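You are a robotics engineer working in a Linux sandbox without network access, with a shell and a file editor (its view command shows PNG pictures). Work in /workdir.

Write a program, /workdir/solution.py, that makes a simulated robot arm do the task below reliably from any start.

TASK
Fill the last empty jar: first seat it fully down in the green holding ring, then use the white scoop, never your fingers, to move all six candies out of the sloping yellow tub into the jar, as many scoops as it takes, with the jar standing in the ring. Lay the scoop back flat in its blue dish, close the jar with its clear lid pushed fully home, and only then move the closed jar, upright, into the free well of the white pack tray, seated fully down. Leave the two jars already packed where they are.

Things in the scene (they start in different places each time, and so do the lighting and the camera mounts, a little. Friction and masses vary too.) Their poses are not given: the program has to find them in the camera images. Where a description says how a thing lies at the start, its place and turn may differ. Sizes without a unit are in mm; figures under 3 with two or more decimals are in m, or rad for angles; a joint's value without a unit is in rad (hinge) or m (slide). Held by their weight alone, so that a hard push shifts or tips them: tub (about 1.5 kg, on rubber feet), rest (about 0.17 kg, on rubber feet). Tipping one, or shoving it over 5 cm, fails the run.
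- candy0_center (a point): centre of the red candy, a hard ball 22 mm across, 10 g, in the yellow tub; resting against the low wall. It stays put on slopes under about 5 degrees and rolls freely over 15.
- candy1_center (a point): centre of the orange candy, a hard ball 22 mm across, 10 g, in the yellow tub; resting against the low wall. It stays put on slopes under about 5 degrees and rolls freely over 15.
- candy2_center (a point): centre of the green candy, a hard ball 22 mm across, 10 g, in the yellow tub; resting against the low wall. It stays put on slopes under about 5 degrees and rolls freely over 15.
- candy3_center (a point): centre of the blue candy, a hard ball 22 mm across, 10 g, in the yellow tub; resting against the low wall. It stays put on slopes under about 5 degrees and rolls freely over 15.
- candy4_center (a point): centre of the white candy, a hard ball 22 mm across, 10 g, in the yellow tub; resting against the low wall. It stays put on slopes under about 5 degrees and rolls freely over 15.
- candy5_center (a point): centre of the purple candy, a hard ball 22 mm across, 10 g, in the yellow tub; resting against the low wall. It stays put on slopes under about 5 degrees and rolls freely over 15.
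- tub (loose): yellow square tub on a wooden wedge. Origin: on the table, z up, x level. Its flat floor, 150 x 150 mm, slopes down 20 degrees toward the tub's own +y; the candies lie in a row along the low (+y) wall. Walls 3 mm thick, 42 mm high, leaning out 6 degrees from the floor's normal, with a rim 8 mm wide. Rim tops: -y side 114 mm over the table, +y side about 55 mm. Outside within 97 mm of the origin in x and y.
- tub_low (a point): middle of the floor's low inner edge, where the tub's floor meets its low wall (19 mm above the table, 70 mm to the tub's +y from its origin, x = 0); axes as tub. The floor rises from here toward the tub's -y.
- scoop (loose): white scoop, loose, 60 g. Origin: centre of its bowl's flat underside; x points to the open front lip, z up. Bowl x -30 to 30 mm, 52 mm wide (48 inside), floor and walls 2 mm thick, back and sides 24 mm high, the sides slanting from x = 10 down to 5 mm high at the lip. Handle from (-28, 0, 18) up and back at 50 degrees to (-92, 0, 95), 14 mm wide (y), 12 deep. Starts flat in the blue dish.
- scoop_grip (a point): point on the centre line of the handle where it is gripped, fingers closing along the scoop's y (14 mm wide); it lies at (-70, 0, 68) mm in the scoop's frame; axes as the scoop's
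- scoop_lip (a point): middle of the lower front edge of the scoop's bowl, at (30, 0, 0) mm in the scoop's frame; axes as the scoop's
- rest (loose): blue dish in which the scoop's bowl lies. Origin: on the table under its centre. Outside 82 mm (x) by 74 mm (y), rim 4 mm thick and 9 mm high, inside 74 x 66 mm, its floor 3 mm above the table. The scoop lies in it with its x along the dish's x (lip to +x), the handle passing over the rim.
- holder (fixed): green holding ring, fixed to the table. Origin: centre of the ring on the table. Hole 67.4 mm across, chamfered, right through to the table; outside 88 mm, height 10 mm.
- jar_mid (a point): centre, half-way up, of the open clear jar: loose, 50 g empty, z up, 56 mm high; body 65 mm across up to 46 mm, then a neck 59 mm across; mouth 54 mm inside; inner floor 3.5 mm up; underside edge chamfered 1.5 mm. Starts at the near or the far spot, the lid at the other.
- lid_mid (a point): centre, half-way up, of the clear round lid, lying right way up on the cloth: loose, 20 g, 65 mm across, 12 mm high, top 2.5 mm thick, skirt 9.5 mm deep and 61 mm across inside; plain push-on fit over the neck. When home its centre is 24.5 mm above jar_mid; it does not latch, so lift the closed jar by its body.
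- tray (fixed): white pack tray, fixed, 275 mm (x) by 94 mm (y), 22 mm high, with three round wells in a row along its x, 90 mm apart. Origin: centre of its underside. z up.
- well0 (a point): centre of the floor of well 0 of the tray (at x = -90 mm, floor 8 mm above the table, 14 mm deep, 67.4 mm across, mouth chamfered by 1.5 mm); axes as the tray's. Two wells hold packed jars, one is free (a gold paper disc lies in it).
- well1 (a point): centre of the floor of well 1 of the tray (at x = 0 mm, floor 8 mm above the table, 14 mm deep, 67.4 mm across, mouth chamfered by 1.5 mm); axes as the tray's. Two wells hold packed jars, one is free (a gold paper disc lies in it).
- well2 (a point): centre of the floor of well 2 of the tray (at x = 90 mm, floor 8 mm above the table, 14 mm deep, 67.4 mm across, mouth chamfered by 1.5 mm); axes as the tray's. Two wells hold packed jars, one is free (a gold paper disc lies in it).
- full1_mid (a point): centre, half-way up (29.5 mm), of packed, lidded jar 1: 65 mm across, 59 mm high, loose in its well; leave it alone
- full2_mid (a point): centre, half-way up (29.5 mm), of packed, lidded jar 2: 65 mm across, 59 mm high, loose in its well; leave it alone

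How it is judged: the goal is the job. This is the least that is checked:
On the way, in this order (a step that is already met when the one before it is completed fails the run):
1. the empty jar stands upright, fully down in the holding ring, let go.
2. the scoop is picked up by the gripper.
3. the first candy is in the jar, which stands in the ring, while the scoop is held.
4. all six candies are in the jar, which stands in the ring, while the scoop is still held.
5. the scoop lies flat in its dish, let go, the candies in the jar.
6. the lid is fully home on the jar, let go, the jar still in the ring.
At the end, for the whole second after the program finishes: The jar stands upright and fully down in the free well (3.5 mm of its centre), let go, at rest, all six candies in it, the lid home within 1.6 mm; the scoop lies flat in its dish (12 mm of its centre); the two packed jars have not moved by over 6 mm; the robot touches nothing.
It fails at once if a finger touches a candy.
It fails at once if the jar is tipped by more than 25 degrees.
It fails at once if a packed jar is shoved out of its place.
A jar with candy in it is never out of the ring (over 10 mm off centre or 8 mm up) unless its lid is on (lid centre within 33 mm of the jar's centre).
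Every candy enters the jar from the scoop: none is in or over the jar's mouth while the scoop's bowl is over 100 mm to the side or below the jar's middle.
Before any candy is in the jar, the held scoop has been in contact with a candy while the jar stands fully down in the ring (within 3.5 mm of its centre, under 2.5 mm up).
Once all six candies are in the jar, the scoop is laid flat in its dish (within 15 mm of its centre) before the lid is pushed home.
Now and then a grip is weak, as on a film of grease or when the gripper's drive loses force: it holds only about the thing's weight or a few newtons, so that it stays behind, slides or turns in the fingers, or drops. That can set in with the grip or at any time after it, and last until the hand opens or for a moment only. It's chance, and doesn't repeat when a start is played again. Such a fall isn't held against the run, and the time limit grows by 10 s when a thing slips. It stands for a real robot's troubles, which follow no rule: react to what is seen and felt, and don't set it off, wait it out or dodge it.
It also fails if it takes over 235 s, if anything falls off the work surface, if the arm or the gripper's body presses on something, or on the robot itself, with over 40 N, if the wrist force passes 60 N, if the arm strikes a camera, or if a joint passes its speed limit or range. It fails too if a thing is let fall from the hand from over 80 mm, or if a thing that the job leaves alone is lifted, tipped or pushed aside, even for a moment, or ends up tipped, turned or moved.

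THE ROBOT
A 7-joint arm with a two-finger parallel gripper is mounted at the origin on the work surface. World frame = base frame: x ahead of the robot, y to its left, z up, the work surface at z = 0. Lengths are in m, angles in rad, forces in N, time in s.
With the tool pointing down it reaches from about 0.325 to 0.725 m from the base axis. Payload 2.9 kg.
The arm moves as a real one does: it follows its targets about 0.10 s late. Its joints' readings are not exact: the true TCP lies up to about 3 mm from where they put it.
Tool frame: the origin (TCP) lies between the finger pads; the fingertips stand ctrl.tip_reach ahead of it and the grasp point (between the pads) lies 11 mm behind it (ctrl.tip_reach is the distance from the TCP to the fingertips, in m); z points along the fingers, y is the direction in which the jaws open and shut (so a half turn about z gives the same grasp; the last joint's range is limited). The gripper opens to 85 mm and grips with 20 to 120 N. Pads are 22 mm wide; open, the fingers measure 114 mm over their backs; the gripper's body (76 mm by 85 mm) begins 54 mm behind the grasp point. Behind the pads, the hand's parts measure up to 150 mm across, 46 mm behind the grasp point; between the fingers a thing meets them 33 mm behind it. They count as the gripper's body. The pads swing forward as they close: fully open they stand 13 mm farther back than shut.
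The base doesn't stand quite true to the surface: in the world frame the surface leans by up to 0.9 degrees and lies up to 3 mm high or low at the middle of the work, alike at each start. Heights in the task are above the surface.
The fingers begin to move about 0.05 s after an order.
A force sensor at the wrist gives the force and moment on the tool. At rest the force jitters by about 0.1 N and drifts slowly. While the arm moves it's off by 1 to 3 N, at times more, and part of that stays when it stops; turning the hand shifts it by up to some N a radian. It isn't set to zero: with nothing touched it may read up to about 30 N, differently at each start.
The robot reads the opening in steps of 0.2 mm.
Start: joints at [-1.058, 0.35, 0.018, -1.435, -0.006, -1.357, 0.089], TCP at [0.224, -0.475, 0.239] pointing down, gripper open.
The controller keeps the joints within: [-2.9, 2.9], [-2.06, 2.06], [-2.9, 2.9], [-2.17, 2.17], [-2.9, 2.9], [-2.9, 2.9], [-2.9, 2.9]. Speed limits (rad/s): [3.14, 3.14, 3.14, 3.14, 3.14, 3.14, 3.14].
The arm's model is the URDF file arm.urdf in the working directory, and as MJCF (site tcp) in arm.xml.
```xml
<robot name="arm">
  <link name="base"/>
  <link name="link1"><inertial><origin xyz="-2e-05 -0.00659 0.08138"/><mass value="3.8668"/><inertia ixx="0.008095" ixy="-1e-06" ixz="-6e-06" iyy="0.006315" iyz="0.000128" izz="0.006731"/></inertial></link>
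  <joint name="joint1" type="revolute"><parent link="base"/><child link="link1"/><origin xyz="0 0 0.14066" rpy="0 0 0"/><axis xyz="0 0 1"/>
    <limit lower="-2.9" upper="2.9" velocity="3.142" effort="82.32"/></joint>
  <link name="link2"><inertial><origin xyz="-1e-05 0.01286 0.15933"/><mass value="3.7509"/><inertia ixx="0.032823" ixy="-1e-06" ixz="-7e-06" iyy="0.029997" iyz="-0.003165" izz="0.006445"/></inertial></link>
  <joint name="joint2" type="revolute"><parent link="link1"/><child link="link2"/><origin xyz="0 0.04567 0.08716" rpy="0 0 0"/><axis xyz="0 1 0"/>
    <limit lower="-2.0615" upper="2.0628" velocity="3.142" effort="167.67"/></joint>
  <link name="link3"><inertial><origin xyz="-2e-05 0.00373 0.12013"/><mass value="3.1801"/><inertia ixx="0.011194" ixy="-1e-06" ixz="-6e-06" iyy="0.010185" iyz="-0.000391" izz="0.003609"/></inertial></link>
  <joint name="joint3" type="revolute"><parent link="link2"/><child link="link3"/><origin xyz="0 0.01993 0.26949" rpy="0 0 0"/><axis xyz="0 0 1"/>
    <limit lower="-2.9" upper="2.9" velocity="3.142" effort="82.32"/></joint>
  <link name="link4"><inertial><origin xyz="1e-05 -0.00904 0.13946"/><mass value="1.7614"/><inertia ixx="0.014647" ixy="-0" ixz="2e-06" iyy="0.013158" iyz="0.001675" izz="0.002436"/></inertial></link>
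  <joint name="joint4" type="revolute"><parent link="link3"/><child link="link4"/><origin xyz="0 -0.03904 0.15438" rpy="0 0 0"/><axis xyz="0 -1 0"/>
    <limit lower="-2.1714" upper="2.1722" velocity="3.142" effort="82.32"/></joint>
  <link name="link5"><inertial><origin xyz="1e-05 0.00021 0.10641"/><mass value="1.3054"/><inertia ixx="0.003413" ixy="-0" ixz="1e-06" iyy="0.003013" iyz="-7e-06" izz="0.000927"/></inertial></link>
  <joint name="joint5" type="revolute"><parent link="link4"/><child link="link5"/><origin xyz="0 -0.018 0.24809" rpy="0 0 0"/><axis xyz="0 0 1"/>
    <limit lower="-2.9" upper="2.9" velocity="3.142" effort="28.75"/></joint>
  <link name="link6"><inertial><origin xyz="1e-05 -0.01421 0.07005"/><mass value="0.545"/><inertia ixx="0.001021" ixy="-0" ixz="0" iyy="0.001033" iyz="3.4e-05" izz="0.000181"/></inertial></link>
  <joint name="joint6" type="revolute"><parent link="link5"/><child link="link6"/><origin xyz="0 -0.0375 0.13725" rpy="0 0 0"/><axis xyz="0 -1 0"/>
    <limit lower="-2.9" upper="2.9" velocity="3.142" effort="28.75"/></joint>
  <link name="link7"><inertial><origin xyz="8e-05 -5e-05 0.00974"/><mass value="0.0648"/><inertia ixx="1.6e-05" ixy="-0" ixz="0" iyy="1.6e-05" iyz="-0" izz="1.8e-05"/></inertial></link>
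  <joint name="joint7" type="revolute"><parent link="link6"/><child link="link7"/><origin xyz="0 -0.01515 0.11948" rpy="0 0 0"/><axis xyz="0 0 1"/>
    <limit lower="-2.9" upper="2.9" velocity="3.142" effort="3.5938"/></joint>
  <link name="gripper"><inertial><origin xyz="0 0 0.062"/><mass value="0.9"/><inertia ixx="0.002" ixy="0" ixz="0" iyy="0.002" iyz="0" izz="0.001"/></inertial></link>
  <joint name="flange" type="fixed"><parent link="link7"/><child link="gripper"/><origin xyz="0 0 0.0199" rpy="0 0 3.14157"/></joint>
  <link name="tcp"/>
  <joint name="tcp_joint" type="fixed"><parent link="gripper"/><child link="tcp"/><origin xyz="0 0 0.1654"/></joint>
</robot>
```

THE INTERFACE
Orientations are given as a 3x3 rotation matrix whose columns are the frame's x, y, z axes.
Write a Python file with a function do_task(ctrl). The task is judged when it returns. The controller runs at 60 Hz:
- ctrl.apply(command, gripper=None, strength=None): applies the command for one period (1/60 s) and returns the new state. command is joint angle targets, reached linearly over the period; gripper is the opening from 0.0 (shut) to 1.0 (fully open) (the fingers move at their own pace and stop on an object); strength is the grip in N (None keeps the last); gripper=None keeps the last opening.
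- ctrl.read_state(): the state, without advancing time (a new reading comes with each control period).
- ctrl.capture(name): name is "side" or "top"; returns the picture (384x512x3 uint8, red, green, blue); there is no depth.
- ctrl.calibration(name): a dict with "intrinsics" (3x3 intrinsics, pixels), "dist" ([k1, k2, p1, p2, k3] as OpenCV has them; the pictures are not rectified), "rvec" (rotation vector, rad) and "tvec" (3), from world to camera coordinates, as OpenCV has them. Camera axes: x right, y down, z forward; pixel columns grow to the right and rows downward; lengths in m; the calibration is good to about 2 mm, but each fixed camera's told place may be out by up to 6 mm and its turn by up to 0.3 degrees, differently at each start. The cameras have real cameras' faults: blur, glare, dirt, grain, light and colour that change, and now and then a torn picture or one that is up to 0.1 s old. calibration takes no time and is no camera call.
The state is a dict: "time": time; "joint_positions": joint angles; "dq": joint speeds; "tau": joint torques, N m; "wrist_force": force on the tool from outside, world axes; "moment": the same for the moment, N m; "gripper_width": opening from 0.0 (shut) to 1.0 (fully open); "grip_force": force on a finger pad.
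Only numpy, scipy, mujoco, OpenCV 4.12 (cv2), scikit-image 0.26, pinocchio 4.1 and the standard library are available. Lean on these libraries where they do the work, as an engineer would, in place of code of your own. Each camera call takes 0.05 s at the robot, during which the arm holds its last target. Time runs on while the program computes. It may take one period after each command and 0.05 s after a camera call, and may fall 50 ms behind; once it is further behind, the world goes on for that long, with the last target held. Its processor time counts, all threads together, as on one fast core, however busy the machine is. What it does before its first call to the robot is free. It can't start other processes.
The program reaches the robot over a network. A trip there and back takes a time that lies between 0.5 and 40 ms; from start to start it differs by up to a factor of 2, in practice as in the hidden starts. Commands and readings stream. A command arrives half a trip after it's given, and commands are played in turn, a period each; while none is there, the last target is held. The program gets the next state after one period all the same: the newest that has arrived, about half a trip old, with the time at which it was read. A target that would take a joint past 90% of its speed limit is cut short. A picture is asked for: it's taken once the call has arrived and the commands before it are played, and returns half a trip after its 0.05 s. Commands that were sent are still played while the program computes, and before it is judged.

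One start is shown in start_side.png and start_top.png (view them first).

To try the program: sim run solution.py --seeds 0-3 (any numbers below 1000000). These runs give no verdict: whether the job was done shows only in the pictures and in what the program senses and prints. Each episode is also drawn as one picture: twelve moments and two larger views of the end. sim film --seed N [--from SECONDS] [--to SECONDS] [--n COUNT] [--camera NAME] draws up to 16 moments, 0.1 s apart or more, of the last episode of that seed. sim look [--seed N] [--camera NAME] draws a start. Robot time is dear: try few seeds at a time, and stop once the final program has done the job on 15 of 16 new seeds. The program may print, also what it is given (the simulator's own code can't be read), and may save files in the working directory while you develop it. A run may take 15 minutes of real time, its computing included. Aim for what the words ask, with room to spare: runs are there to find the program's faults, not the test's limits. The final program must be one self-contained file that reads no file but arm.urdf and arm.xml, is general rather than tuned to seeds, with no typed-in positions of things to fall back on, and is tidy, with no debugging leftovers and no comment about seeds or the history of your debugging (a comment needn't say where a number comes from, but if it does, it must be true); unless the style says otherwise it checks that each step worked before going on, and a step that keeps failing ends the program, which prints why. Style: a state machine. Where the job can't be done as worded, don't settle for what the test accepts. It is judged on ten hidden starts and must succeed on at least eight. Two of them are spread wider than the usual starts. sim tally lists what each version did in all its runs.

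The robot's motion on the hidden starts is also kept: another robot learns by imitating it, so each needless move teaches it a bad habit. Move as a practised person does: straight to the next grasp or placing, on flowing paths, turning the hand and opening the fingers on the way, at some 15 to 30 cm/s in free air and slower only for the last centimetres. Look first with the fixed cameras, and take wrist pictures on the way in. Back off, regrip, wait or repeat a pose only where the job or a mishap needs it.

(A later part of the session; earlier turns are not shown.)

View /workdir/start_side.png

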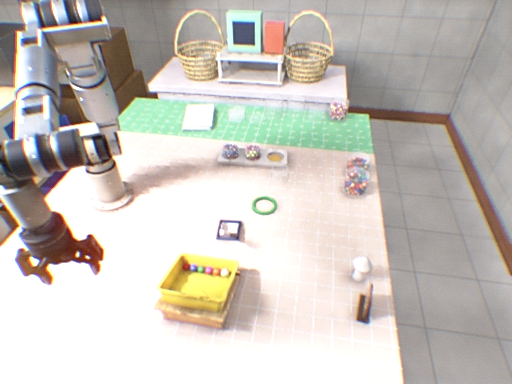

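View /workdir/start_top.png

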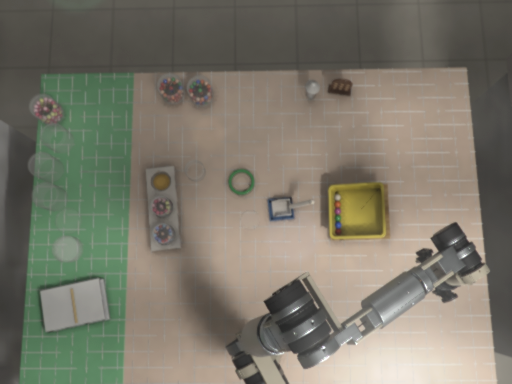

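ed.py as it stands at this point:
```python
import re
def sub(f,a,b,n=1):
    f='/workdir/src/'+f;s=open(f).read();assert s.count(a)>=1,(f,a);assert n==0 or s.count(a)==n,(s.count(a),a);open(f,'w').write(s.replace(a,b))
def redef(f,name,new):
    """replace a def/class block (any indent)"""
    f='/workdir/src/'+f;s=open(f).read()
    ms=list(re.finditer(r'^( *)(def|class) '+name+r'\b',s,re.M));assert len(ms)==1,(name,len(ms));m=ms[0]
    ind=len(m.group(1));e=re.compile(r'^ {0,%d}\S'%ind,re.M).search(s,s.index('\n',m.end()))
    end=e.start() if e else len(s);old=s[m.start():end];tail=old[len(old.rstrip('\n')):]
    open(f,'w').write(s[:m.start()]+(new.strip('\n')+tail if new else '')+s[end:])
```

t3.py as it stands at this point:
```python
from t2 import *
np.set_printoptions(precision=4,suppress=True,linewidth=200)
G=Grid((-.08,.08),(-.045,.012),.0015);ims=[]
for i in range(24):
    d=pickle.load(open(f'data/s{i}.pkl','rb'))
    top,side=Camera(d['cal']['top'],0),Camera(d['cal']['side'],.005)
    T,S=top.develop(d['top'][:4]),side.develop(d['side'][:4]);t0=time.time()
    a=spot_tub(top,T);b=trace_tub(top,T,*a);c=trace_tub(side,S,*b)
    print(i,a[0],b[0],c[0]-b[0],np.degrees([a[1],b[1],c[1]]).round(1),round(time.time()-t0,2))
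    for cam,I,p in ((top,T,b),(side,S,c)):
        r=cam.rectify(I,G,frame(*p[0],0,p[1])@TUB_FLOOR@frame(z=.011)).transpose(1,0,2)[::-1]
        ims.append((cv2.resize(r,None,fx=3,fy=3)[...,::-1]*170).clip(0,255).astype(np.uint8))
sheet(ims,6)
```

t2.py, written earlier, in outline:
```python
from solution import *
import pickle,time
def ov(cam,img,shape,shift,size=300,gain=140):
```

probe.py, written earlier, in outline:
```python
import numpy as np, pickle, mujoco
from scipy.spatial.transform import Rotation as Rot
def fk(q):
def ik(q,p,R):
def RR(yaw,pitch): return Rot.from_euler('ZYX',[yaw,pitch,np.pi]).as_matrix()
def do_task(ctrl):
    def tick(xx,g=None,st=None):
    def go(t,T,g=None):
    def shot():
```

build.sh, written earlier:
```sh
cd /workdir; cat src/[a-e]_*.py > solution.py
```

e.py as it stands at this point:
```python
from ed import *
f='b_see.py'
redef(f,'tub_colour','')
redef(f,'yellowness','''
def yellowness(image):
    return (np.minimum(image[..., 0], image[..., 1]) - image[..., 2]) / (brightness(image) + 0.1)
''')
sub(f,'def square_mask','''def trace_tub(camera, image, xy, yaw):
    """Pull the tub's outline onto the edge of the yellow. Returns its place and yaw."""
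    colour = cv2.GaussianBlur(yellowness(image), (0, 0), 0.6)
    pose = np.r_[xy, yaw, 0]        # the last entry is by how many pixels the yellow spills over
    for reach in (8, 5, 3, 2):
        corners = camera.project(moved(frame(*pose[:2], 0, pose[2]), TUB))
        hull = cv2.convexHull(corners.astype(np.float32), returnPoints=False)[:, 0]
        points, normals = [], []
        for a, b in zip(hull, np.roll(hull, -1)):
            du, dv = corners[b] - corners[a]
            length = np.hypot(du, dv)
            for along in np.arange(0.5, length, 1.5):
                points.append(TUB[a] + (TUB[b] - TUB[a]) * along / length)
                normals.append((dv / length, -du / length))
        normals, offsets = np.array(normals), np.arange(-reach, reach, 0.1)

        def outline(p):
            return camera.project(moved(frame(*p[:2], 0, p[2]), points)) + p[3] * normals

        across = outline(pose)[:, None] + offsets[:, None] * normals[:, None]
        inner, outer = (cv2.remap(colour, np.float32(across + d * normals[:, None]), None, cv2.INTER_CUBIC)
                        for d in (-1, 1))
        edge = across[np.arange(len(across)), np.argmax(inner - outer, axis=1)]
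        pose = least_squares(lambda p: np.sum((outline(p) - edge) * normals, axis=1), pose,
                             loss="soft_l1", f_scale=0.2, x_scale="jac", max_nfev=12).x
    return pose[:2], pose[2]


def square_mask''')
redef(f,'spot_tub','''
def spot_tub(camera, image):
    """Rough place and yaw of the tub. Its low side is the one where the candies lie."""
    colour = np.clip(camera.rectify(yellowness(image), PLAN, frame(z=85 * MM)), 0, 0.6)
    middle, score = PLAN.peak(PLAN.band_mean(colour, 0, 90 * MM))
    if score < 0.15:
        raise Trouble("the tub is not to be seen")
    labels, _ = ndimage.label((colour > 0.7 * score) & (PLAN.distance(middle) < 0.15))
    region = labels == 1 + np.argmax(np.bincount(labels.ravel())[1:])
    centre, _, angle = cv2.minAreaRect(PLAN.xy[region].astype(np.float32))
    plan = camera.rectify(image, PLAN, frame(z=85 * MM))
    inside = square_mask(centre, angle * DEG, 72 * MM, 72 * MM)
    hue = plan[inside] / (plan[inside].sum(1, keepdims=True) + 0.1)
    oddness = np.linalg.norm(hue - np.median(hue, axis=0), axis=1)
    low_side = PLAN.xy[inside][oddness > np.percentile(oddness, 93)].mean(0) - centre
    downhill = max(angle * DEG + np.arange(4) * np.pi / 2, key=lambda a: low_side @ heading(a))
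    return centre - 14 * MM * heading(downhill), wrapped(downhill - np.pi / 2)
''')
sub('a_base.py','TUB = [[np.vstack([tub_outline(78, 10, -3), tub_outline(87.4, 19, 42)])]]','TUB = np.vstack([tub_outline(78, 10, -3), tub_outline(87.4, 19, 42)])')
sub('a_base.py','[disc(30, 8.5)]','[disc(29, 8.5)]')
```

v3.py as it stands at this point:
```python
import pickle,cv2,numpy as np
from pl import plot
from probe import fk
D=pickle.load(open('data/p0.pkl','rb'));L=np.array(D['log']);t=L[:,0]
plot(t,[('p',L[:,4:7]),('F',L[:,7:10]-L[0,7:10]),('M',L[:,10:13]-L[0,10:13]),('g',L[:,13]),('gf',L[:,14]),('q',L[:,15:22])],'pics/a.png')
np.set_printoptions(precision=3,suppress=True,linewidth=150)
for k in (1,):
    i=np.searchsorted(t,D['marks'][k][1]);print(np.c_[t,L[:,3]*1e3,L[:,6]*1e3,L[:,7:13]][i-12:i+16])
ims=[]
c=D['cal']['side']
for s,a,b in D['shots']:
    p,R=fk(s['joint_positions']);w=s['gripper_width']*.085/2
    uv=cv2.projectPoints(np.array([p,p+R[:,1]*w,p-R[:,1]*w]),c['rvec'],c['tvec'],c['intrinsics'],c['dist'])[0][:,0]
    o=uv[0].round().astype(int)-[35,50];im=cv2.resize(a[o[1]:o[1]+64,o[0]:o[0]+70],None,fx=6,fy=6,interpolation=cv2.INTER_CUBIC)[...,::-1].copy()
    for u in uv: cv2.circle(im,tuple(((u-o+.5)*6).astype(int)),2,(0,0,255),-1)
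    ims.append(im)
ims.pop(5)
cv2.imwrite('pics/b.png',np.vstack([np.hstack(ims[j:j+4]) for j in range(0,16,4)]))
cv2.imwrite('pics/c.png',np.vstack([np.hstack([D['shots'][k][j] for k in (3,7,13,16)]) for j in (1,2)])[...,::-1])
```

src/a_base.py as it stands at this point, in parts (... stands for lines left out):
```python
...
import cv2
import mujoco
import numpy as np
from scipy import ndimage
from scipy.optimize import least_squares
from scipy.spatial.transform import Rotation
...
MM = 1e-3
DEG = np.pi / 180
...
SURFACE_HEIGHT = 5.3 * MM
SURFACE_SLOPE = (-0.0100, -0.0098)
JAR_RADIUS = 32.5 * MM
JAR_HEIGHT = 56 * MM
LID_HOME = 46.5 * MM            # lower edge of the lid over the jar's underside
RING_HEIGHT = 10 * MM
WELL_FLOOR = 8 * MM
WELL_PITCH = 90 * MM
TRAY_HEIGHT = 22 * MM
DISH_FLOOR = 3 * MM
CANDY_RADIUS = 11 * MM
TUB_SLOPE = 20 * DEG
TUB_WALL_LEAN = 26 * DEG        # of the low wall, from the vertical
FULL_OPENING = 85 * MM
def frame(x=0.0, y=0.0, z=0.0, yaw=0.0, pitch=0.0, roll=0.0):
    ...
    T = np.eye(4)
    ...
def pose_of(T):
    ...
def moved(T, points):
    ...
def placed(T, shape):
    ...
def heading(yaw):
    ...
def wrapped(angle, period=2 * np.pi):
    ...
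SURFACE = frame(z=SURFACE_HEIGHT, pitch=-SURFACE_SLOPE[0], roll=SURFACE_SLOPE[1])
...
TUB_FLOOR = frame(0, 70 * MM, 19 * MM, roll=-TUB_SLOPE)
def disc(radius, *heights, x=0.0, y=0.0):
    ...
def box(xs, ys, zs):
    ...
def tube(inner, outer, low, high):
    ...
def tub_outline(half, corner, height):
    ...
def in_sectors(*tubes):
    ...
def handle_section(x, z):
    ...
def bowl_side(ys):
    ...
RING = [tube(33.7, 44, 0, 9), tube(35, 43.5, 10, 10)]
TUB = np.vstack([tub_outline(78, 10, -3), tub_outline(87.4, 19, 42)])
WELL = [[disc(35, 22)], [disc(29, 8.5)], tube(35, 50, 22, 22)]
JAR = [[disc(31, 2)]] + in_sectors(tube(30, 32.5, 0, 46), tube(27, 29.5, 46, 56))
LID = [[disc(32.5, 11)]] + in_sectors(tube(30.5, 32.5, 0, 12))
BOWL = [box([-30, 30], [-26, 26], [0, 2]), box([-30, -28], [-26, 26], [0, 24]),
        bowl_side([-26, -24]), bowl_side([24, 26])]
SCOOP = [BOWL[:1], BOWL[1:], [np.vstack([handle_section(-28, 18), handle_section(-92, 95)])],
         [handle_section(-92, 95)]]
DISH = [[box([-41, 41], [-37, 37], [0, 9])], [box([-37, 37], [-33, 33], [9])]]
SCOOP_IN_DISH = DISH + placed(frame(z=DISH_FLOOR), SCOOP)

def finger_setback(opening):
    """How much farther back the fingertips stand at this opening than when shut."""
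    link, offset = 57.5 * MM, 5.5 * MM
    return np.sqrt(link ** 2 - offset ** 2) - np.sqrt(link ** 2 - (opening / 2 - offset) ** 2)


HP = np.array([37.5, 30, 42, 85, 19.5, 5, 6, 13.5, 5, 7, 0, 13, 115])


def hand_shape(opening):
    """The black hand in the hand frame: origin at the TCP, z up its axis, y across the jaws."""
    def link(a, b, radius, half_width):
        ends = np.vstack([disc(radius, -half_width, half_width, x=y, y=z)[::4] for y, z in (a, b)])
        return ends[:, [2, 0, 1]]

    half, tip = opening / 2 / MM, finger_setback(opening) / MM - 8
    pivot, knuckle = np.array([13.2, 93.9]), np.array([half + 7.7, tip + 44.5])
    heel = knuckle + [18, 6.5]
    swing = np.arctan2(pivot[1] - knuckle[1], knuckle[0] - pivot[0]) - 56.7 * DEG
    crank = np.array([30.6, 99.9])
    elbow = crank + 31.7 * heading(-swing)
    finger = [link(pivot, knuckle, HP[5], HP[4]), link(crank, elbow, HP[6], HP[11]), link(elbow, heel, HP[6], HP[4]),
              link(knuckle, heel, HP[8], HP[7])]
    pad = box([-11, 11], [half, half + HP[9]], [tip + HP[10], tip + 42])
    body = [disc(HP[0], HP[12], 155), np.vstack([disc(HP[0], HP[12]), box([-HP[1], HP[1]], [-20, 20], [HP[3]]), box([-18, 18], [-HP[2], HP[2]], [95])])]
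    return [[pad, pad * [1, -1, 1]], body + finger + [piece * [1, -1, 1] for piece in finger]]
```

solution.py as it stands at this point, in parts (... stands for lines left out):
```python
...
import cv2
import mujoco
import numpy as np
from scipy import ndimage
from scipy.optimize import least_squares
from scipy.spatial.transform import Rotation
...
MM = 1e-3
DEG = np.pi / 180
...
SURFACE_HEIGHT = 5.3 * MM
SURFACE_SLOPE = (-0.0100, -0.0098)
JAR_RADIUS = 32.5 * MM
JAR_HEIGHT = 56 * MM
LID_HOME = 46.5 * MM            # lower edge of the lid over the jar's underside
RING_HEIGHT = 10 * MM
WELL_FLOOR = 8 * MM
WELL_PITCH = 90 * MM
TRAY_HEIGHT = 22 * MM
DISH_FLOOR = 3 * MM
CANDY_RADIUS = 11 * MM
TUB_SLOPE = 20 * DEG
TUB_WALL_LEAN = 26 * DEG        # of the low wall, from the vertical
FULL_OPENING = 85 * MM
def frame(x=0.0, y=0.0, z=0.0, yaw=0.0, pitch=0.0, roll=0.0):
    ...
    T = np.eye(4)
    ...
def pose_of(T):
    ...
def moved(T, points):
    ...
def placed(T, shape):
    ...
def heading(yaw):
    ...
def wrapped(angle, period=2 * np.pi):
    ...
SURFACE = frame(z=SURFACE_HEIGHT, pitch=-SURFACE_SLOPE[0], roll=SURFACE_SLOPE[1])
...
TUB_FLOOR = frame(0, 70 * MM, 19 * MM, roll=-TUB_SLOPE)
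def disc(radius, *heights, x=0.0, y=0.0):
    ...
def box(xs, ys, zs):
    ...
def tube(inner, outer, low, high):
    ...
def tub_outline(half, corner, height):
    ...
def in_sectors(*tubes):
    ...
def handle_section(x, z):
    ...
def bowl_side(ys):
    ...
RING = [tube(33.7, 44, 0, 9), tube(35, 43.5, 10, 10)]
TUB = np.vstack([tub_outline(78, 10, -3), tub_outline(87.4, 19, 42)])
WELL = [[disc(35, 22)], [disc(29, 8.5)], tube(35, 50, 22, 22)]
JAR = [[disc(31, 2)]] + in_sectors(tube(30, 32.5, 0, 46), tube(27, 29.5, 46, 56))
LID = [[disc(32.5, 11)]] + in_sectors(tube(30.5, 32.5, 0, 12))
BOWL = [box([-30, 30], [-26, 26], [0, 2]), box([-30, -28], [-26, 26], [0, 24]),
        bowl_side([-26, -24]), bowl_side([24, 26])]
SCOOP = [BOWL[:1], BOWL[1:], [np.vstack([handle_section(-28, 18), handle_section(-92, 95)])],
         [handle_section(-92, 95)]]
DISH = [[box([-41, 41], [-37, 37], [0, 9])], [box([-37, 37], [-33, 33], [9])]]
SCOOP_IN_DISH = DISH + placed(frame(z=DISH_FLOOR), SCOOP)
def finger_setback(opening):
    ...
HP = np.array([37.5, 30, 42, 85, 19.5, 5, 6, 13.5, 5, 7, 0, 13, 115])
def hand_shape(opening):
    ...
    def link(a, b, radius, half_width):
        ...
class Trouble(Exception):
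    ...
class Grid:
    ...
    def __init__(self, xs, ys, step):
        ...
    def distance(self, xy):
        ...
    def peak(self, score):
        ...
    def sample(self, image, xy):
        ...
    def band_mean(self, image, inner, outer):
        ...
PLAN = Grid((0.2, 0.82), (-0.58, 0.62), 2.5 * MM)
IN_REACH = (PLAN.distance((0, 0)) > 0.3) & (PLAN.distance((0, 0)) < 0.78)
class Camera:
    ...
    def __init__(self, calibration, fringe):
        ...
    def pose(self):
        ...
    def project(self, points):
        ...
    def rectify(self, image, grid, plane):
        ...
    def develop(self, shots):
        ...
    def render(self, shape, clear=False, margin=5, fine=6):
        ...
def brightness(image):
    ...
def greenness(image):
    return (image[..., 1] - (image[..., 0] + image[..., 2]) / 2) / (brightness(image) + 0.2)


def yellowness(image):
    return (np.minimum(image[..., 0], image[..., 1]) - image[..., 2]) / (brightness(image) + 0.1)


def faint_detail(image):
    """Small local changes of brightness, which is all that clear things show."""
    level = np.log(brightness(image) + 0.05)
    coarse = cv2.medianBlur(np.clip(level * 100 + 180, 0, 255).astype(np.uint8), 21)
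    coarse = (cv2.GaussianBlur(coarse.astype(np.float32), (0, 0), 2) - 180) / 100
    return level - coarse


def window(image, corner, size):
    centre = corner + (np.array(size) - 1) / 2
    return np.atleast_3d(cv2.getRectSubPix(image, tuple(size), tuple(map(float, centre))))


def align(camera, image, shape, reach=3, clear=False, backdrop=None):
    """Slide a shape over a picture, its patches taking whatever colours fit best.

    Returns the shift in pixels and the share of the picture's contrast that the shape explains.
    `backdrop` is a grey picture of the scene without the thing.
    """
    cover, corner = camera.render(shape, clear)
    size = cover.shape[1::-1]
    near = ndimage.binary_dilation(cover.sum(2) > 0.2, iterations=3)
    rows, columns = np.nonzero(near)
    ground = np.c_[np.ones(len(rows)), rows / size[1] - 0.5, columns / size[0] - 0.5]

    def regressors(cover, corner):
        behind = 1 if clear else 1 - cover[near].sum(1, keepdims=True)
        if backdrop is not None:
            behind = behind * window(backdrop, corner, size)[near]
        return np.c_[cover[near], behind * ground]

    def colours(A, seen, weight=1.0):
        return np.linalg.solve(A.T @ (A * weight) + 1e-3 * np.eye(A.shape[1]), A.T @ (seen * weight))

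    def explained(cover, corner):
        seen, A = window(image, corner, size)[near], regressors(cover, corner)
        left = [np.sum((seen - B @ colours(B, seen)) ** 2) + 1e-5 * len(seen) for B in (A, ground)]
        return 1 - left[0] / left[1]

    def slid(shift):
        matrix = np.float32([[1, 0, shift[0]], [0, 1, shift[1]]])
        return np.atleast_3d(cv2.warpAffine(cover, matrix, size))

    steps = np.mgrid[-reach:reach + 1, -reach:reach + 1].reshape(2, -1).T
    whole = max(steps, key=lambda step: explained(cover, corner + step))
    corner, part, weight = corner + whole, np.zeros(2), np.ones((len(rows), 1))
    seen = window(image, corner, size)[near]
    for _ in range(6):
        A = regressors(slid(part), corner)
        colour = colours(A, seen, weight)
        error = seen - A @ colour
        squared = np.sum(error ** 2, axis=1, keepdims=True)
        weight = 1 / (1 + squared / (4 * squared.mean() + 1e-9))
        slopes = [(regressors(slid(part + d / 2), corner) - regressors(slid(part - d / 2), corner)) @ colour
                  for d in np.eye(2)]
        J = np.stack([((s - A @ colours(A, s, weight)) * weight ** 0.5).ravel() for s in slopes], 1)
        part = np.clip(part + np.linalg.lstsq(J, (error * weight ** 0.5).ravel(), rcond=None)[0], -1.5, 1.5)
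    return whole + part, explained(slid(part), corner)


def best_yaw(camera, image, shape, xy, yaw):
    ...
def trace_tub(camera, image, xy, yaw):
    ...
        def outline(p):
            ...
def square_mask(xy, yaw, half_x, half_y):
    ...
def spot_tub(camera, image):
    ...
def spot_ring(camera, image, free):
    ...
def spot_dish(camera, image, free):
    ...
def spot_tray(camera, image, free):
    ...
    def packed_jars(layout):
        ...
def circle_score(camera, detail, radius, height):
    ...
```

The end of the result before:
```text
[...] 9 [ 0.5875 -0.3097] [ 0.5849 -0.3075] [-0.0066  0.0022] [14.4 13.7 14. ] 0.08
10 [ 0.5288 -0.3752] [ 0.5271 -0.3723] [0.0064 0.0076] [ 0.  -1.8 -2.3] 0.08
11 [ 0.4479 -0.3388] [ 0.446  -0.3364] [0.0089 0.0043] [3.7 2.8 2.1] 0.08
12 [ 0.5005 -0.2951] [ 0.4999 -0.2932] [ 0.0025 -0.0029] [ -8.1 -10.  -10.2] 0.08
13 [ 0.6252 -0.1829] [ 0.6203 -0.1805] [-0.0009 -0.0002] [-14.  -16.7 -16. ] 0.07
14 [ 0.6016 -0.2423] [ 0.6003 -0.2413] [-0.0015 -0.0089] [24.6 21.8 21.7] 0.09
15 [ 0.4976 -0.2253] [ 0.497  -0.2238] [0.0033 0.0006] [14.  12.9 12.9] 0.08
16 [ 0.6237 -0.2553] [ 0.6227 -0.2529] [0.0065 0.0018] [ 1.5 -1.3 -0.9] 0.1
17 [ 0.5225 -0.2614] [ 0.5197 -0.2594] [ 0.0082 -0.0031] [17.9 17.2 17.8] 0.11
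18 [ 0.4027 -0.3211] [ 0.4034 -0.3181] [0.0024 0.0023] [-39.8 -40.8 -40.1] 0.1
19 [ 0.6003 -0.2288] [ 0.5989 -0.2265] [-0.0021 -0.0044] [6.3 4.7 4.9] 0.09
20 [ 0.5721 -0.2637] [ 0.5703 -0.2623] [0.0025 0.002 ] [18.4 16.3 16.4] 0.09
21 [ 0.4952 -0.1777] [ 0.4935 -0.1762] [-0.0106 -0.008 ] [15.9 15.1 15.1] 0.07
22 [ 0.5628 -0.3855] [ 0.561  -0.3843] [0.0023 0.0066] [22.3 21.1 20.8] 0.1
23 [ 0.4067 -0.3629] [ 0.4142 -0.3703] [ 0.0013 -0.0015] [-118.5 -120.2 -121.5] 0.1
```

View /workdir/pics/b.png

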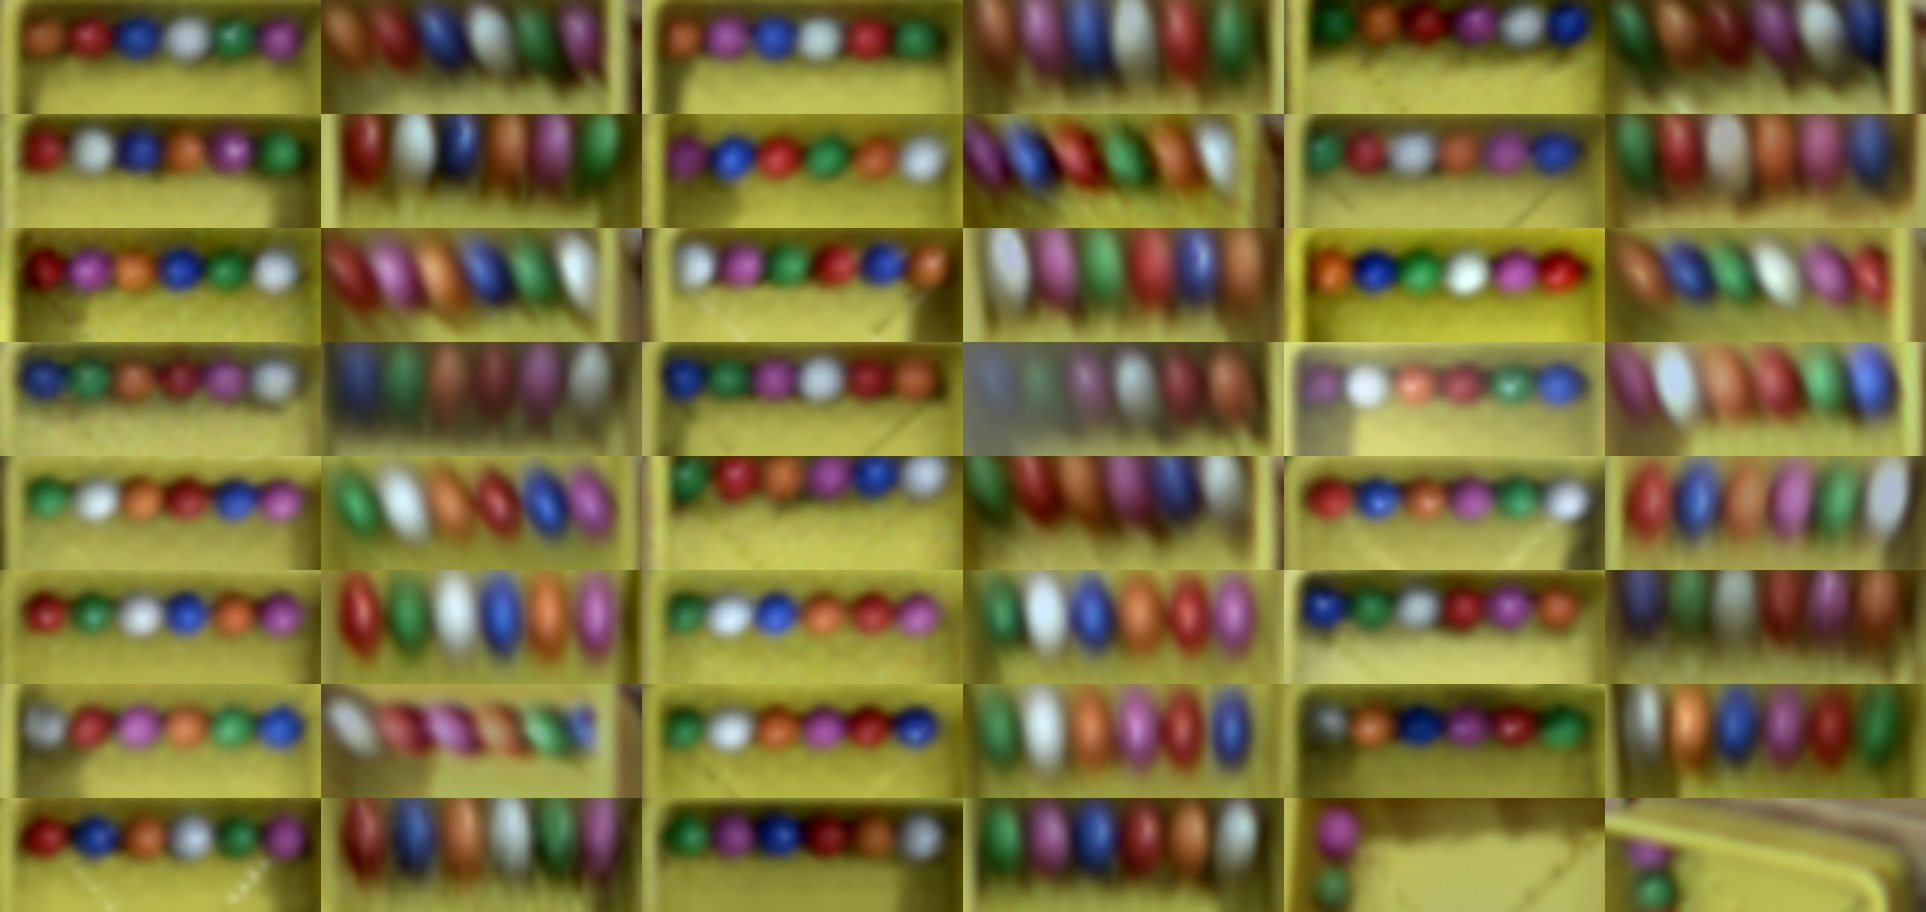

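```bash
cd /workdir; cat > e.py <<'E'
from ed import *
f='b_see.py'
sub(f,'def faint_detail','''def tub_colour(image):
    """High on the tub, low on the cloth and on the wedge, which is redder."""
    redder = np.maximum(image[..., 0] - image[..., 1], 0) / (brightness(image) + 0.1)
    return np.maximum(yellowness(image) - 0.8 * redder, 0)


def faint_detail''')
sub(f,'cv2.GaussianBlur(yellowness(image), (0, 0), 0.6)','cv2.GaussianBlur(tub_colour(image), (0, 0), 0.6)')
sub(f,'camera.rectify(yellowness(image), PLAN, frame(z=85','camera.rectify(tub_colour(image), PLAN, frame(z=85')
sub(f,'''    hue = plan[inside] / (plan[inside].sum(1, keepdims=True) + 0.1)
    oddness = np.linalg.norm(hue - np.median(hue, axis=0), axis=1)
''','''    hue = plan / (plan.sum(2, keepdims=True) + 0.1)
    spots = cv2.GaussianBlur(hue, (0, 0), 2) - cv2.GaussianBlur(hue, (0, 0), 6)
    oddness = np.linalg.norm(spots[inside], axis=1)
''')
sub(f,'72 * MM, 72 * MM','70 * MM, 70 * MM')
sub(f,'(8, 5, 3, 2)','(6, 4, 3, 2)')
sub(f,'centre - 14 * MM','centre - 12 * MM')
E
python3 e.py; sh build.sh; export OMP_NUM_THREADS=1 OPENBLAS_NUM_THREADS=1; python3 t3.py
cat > t4.py <<'E'
from t2 import *
import solution as so
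from probe import fk
from scipy.optimize import minimize
np.set_printoptions(precision=2,suppress=True,linewidth=200)
D=pickle.load(open('data/p0.pkl','rb'));side=Camera(D['cal']['side'],.005)
def hand(q):
    p,R=fk(q);T=np.eye(4);T[:3,:3]=R*[1,-1,-1];T[:3,3]=p;return np.linalg.inv(SURFACE)@T
S=[(hand(s['joint_positions']),s['gripper_width']*.085,side.develop([a])) for s,a,b in D['shots']]
lv=lambda I:np.ascontiguousarray(I[...,1])
def run(k,reach=4):
    T,w,I=S[k];sh=placed(T,hand_shape(w));return sh,*align(side,lv(I),sh,reach,backdrop=lv(S[0][2]) if k else None)
ims=[]
for k in range(17):
    t0=time.time();sh,s,e=run(k);print(k,S[k][0][:3,3],s,round(e,3),round(time.time()-t0,3));ims.append(ov(side,S[k][2],sh,s,400,180))
ims.pop(5);sheet(ims,4)
E
python3 t4.py
```

View /workdir/pics/b.png

```text
0 [ 0.4952 -0.3895] [ 0.4935 -0.3899] [0.0022 0.0011] [-10.9 -14.6 -14.6] 0.1
1 [ 0.4842 -0.2107] [ 0.4828 -0.2109] [ 0.0065 -0.0091] [9.1 7.7 9. ] 0.08
2 [ 0.4804 -0.3213] [ 0.4793 -0.3175] [0.0065 0.0056] [-11.  -13.3 -13.5] 0.09
3 [ 0.5943 -0.2778] [ 0.5935 -0.2786] [0.0029 0.0064] [21.3 19.1 18.4] 0.09
4 [ 0.5554 -0.2455] [ 0.5544 -0.2438] [ 0.0094 -0.0056] [-26.6 -27.5 -27.3] 0.08
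5 [ 0.62   -0.2858] [ 0.6181 -0.2843] [0.0023 0.0047] [ 0.  -1.8 -1.2] 0.08
6 [ 0.4514 -0.2678] [ 0.4503 -0.2676] [0.0018 0.0112] [-11.3 -13.5 -13.7] 0.09
7 [ 0.6213 -0.2225] [ 0.6205 -0.2231] [-0.0051  0.0063] [4.2 2.4 2.7] 0.09
8 [ 0.478  -0.3336] [ 0.4774 -0.3335] [ 0.0031 -0.0017] [-21.8 -23.3 -22.7] 0.09
9 [ 0.5867 -0.3069] [ 0.5854 -0.3067] [-0.0069  0.0019] [14.  13.8 14.2] 0.09
10 [ 0.5288 -0.372 ] [ 0.5279 -0.3713] [0.0058 0.0061] [ 0.  -1.9 -2. ] 0.09
11 [ 0.4479 -0.3367] [ 0.4463 -0.3365] [0.0081 0.0036] [3.8 2.8 2. ] 0.09
12 [ 0.5024 -0.293 ] [ 0.5008 -0.2931] [ 0.0005 -0.0037] [ -9.5 -10.4  -9.9] 0.09
13 [ 0.6279 -0.1754] [ 0.6269 -0.1731] [-0.0086 -0.0058] [-11.6 -15.8 -15.2] 0.08
14 [ 0.6011 -0.2402] [ 0.6005 -0.2411] [-0.0008 -0.0092] [24.1 21.7 22. ] 0.09
15 [ 0.4982 -0.2228] [ 0.4976 -0.224 ] [0.0028 0.0006] [14.  12.8 12.7] 0.1
16 [ 0.6237 -0.2533] [ 0.6232 -0.2534] [0.0061 0.0021] [ 0.  -1.5 -1.1] 0.09
17 [ 0.5215 -0.2584] [ 0.5198 -0.2588] [ 0.0083 -0.002 ] [18.4 17.2 17.7] 0.1
18 [ 0.4044 -0.3199] [ 0.4037 -0.3183] [0.0023 0.0021] [-38.7 -41.  -40.1] 0.09
19 [ 0.6006 -0.2265] [ 0.5998 -0.2267] [-0.003  -0.0046] [5.4 4.8 5.1] 0.11
20 [ 0.5721 -0.2611] [ 0.5708 -0.2621] [0.0018 0.0024] [17.4 16.2 16.6] 0.09
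21 [ 0.495  -0.1753] [ 0.4939 -0.1761] [-0.0109 -0.007 ] [16.5 15.1 14.8] 0.09
22 [ 0.5622 -0.383 ] [ 0.5612 -0.3837] [0.0023 0.0058] [22.5 21.1 21. ] 0.08
23 [ 0.4158 -0.38  ] [ 0.4146 -0.3796] [0.001  0.0033] [-28.6 -33.8 -33.4] 0.08
0 [ 0.22 -0.47  0.23] [-0.05 -0.8 ] 0.619 0.073
1 [0.4  0.05 0.08] [-0.89 -0.91] 0.729 0.046
2 [0.4  0.05 0.01] [-0.9  -1.17] 0.683 0.042
3 [0.4  0.05 0.08] [-1.09  0.08] 0.657 0.038
4 [0.4  0.05 0.  ] [-1.05 -0.09] 0.627 0.032
5 [0.36 0.3  0.08] [-0.97 -0.38] 0.835 0.029
6 [0.36 0.3  0.01] [-1.09 -0.72] 0.696 0.025
7 [ 0.68 -0.    0.08] [-0.87 -1.18] 0.682 0.046
8 [0.68 0.   0.01] [-0.88 -1.02] 0.7 0.035
9 [ 0.68 -0.25  0.08] [-0.57 -1.75] 0.657 0.044
10 [ 0.68 -0.25  0.01] [-0.57 -1.8 ] 0.617 0.034
11 [ 0.34 -0.15  0.08] [-0.97 -1.19] 0.686 0.032
12 [ 0.34 -0.15  0.01] [-1.1  -1.34] 0.617 0.029
13 [0.45 0.1  0.15] [-1.07  0.61] 0.684 0.035
14 [0.45 0.1  0.15] [-1.15  0.29] 0.66 0.031
15 [0.45 0.1  0.15] [-1.19 -2.2 ] 0.621 0.026
16 [0.45 0.1  0.15] [-1.3  -1.16] 0.634 0.028
```

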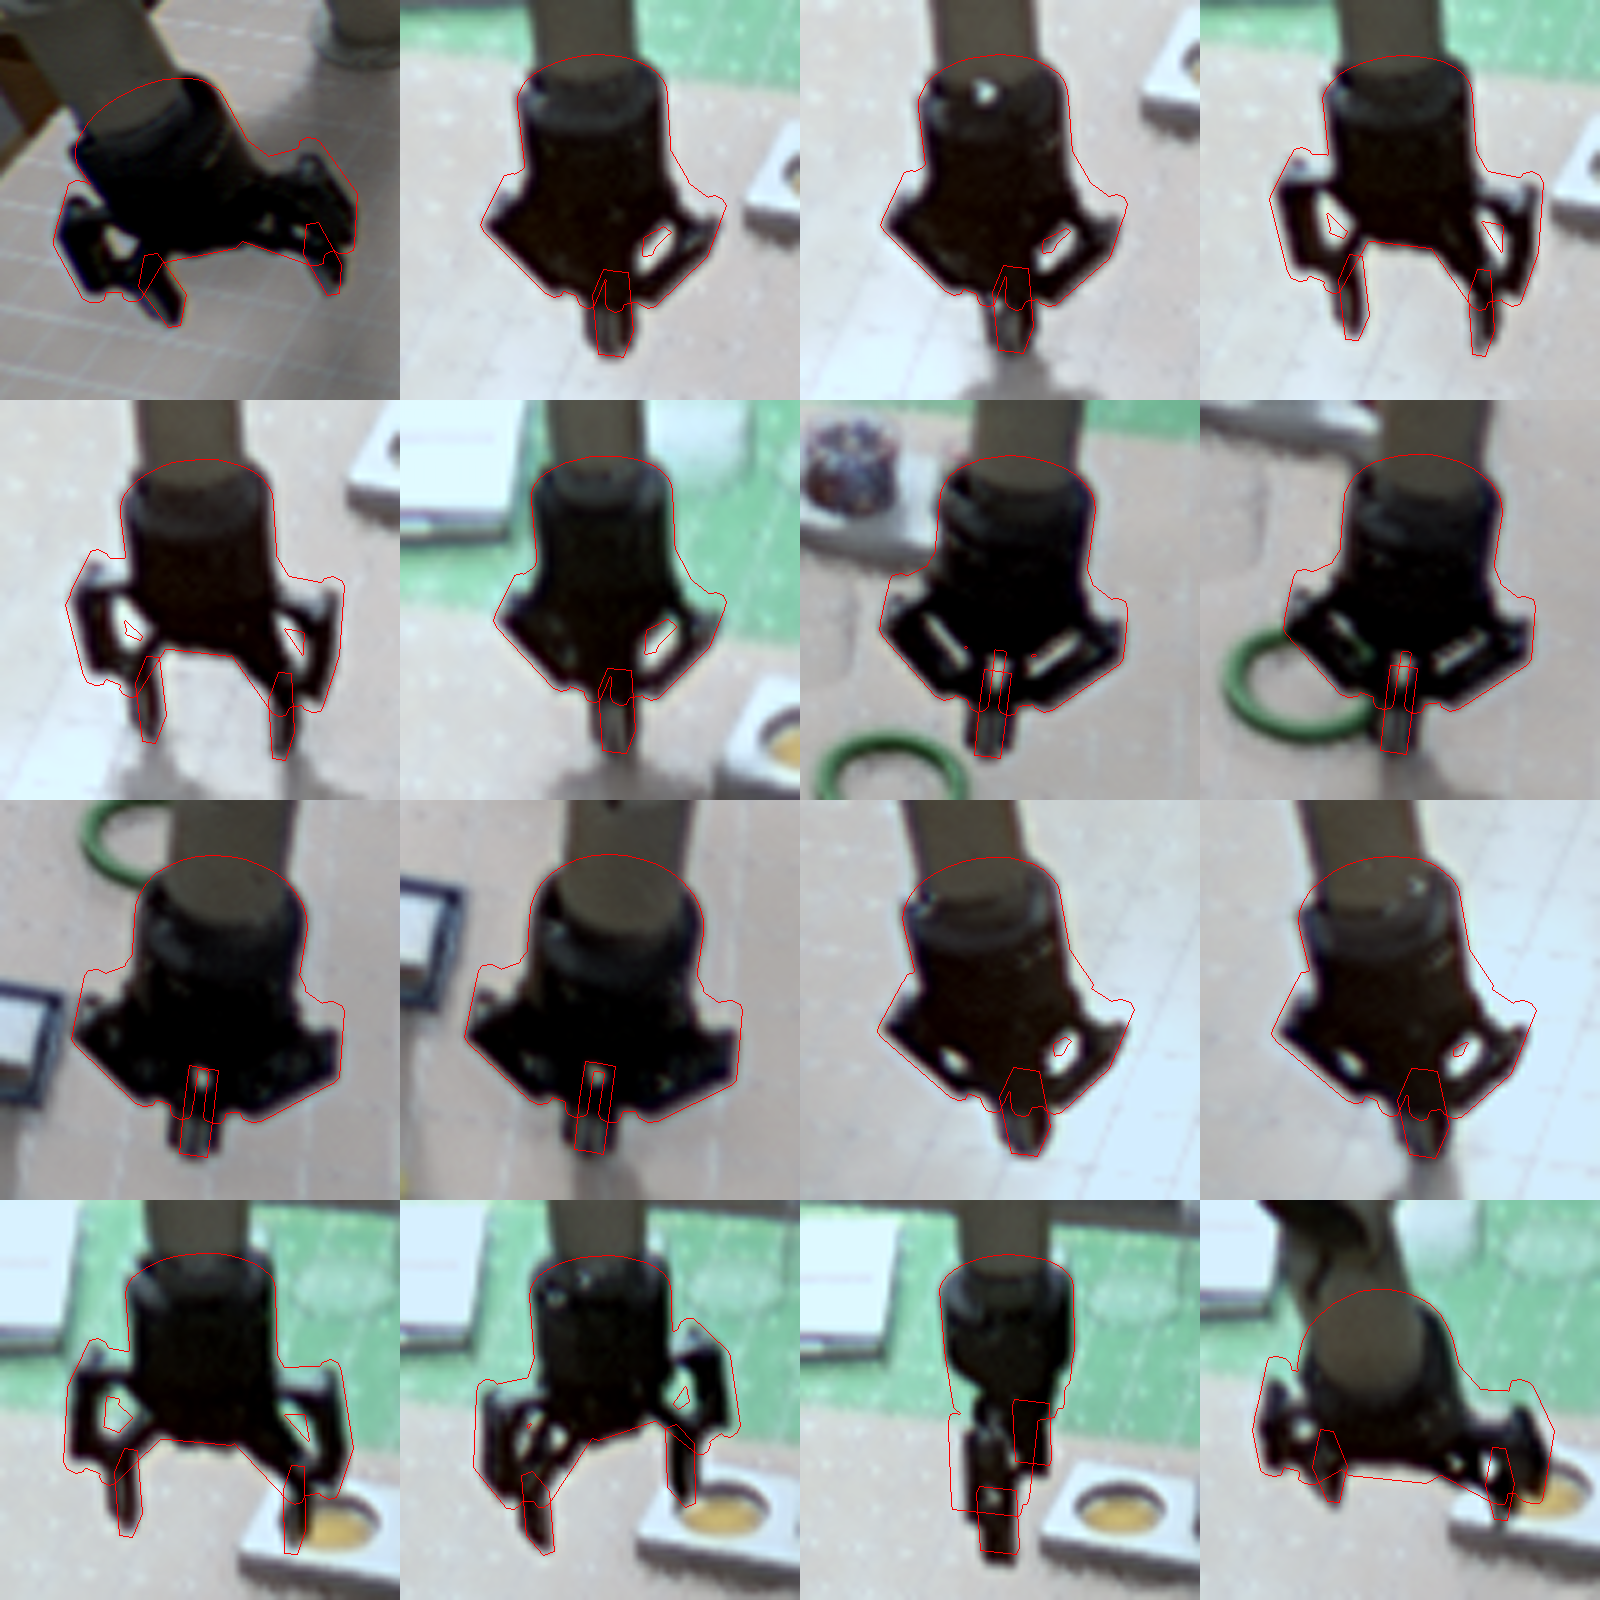

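```bash
cd /workdir; cat > e.py <<'E'
from ed import *
sub('a_base.py','HP = np.array([37.5, 30, 42, 85, 19.5, 5, 6, 13.5, 5, 7, 0, 13, 115])','HP = np.array([4,17, 4,7, 4,12, 4,11, 7,13, 36,120,25,20,90,14,38,97, 18,6.5,31.7,99.9,44.5,10.])')
redef('a_base.py','hand_shape','''
def hand_shape(opening):
    """Pads, hand and wrist in the hand frame: origin at the TCP, z up its axis, y across the jaws."""
    def link(a, b, radius, half_width):
        ends = np.vstack([disc(radius, -half_width, half_width, x=y, y=z)[::4] for y, z in (a, b)])
        return ends[:, [2, 0, 1]]

    half, tip = opening / 2 / MM, finger_setback(opening) / MM - 8
    pivot, knuckle = np.array([13.2, 93.9]), np.array([half + 7.7, tip + HP[22]])
    heel = knuckle + HP[18:20]
    swing = np.arctan2(pivot[1] - knuckle[1], knuckle[0] - pivot[0]) - 43.2 * DEG
    crank = np.array([30.6, HP[21]])
    elbow = crank + HP[20] * heading(-swing)
    finger = [link(pivot, knuckle, *HP[0:2]), link(crank, elbow, *HP[2:4]), link(elbow, heel, *HP[4:6]),
              link(knuckle, heel, *HP[6:8])]
    pad = np.vstack([box([-HP[23], HP[23]], [half, half + HP[8]], [tip]), box([-HP[23], HP[23]], [half, half + HP[9]], [tip + 18, tip + 40])])
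    body = [disc(HP[10], HP[11], 160), np.vstack([disc(HP[10], HP[11]), box([-HP[12], HP[12]], [-HP[13], HP[13]], [HP[14]]), box([-HP[15], HP[15]], [-HP[16], HP[16]], [HP[17]])])]
    return [[pad, pad * [1, -1, 1]], body + finger + [piece * [1, -1, 1] for piece in finger], [disc(52, 165, 190)]]
''')
f='b_see.py'
sub(f,'clear=False, backdrop=None):','clear=False, backdrop=None, masked=False):')
sub(f,'''scene without the thing.
''','''scene without the thing. If `masked`, the last patch marks
    pixels to be left out.
''')
sub(f,'''    rows, columns = np.nonzero(near)
''','''    if masked:
        near &= ~ndimage.binary_dilation(cover[..., -1] > 0.2, iterations=3)
        cover = cover[..., :-1].copy()
    rows, columns = np.nonzero(near)
''')
sub('a_base.py','[disc(52, 165, 190)]','[disc(40, 165, 190)]')
E
python3 e.py; sh build.sh; export OMP_NUM_THREADS=1 OPENBLAS_NUM_THREADS=1
cat > t5.py <<'E'
exec(open('t4.py').read().split('ims=[]')[0])
H0=so.HP.copy();W=[]
for T,w,I in S:
    c,o=side.render(placed(T,hand_shape(w)),margin=9)
    near=ndimage.binary_dilation(c.sum(2)>.2,iterations=4)&~ndimage.binary_dilation(c[...,-1]>.2,iterations=4)
    r,cc=np.nonzero(near);W.append((r+o[1],cc+o[0]))
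def res(p):
    so.HP[:]=H0+p[6:];side.tweak=p[:6]*1e-3;out=[p[6:]*.04,p[:6]*.1]
    for k,(T,w,I) in enumerate(S):
        c,o=side.render(placed(T,hand_shape(w)),margin=22,fine=8);r,cc=W[k];c=c[r-o[1],cc-o[0],:2]
        b=(1-c.sum(1))*(lv(S[0][2])[r,cc] if k else 1);A=np.c_[c,b,b*(r-r.mean()),b*(cc-cc.mean())];y=lv(I)[r,cc]
        out.append((y-A@np.linalg.lstsq(A,y,rcond=None)[0])*(1.5 if w>.02 else .8))
    return np.concatenate(out)
jac=lambda p:np.stack([(res(p+d*.6)-res(p-d*.6))/1.2 for d in np.eye(len(p))],1)
r=least_squares(res,np.zeros(30),jac,loss='soft_l1',f_scale=.15,max_nfev=8);res(r.x);print(r.x[:6],list(so.HP.round(1).tolist()))
ims=[]
for k in range(17):
    sh,s,e=run(k);print(k,S[k][0][:3,3],s,round(e,3));ims.append(ov(side,S[k][2],sh,s,400,180))
ims.pop(5);sheet(ims[::2],4)
E
time python3 t5.py
```

View /workdir/pics/b.png

```text
[-0.12 -4.63 -0.89  1.51  0.31  3.36] [4.8, 12.9, 2.8, 4.4, 5.3, 11.0, 1.1, 9.1, 8.5, 12.8, 35.3, 121.1, 9.1, 16.6, 65.6, 6.6, 39.7, 93.4, 17.8, 6.7, 33.4, 101.3, 43.3, 7.5]
0 [ 0.22 -0.47  0.23] [-0.02 -0.21] 0.562
1 [0.4  0.05 0.08] [-0.06 -0.19] 0.804
2 [0.4  0.05 0.01] [-0.07 -0.24] 0.734
3 [0.4  0.05 0.08] [-0.09 -0.04] 0.816
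4 [0.4  0.05 0.  ] [-0.09 -0.09] 0.783
5 [0.36 0.3  0.08] [ 0.06 -0.25] 0.917
6 [0.36 0.3  0.01] [-0.07 -0.36] 0.779
7 [ 0.68 -0.    0.08] [ 0.31 -0.06] 0.768
8 [0.68 0.   0.01] [ 0.26 -0.05] 0.804
9 [ 0.68 -0.25  0.08] [0.32 0.09] 0.737
10 [ 0.68 -0.25  0.01] [0.29 0.03] 0.679
11 [ 0.34 -0.15  0.08] [-0.15 -0.29] 0.761
12 [ 0.34 -0.15  0.01] [-0.15 -0.31] 0.715
13 [0.45 0.1  0.15] [0.09 0.14] 0.863
14 [0.45 0.1  0.15] [0.06 0.01] 0.844
15 [0.45 0.1  0.15] [ 0.03 -0.57] 0.801
16 [0.45 0.1  0.15] [-0.13  0.02] 0.685

real	0m30.036s
user	0m29.841s
sys	0m0.160s
```

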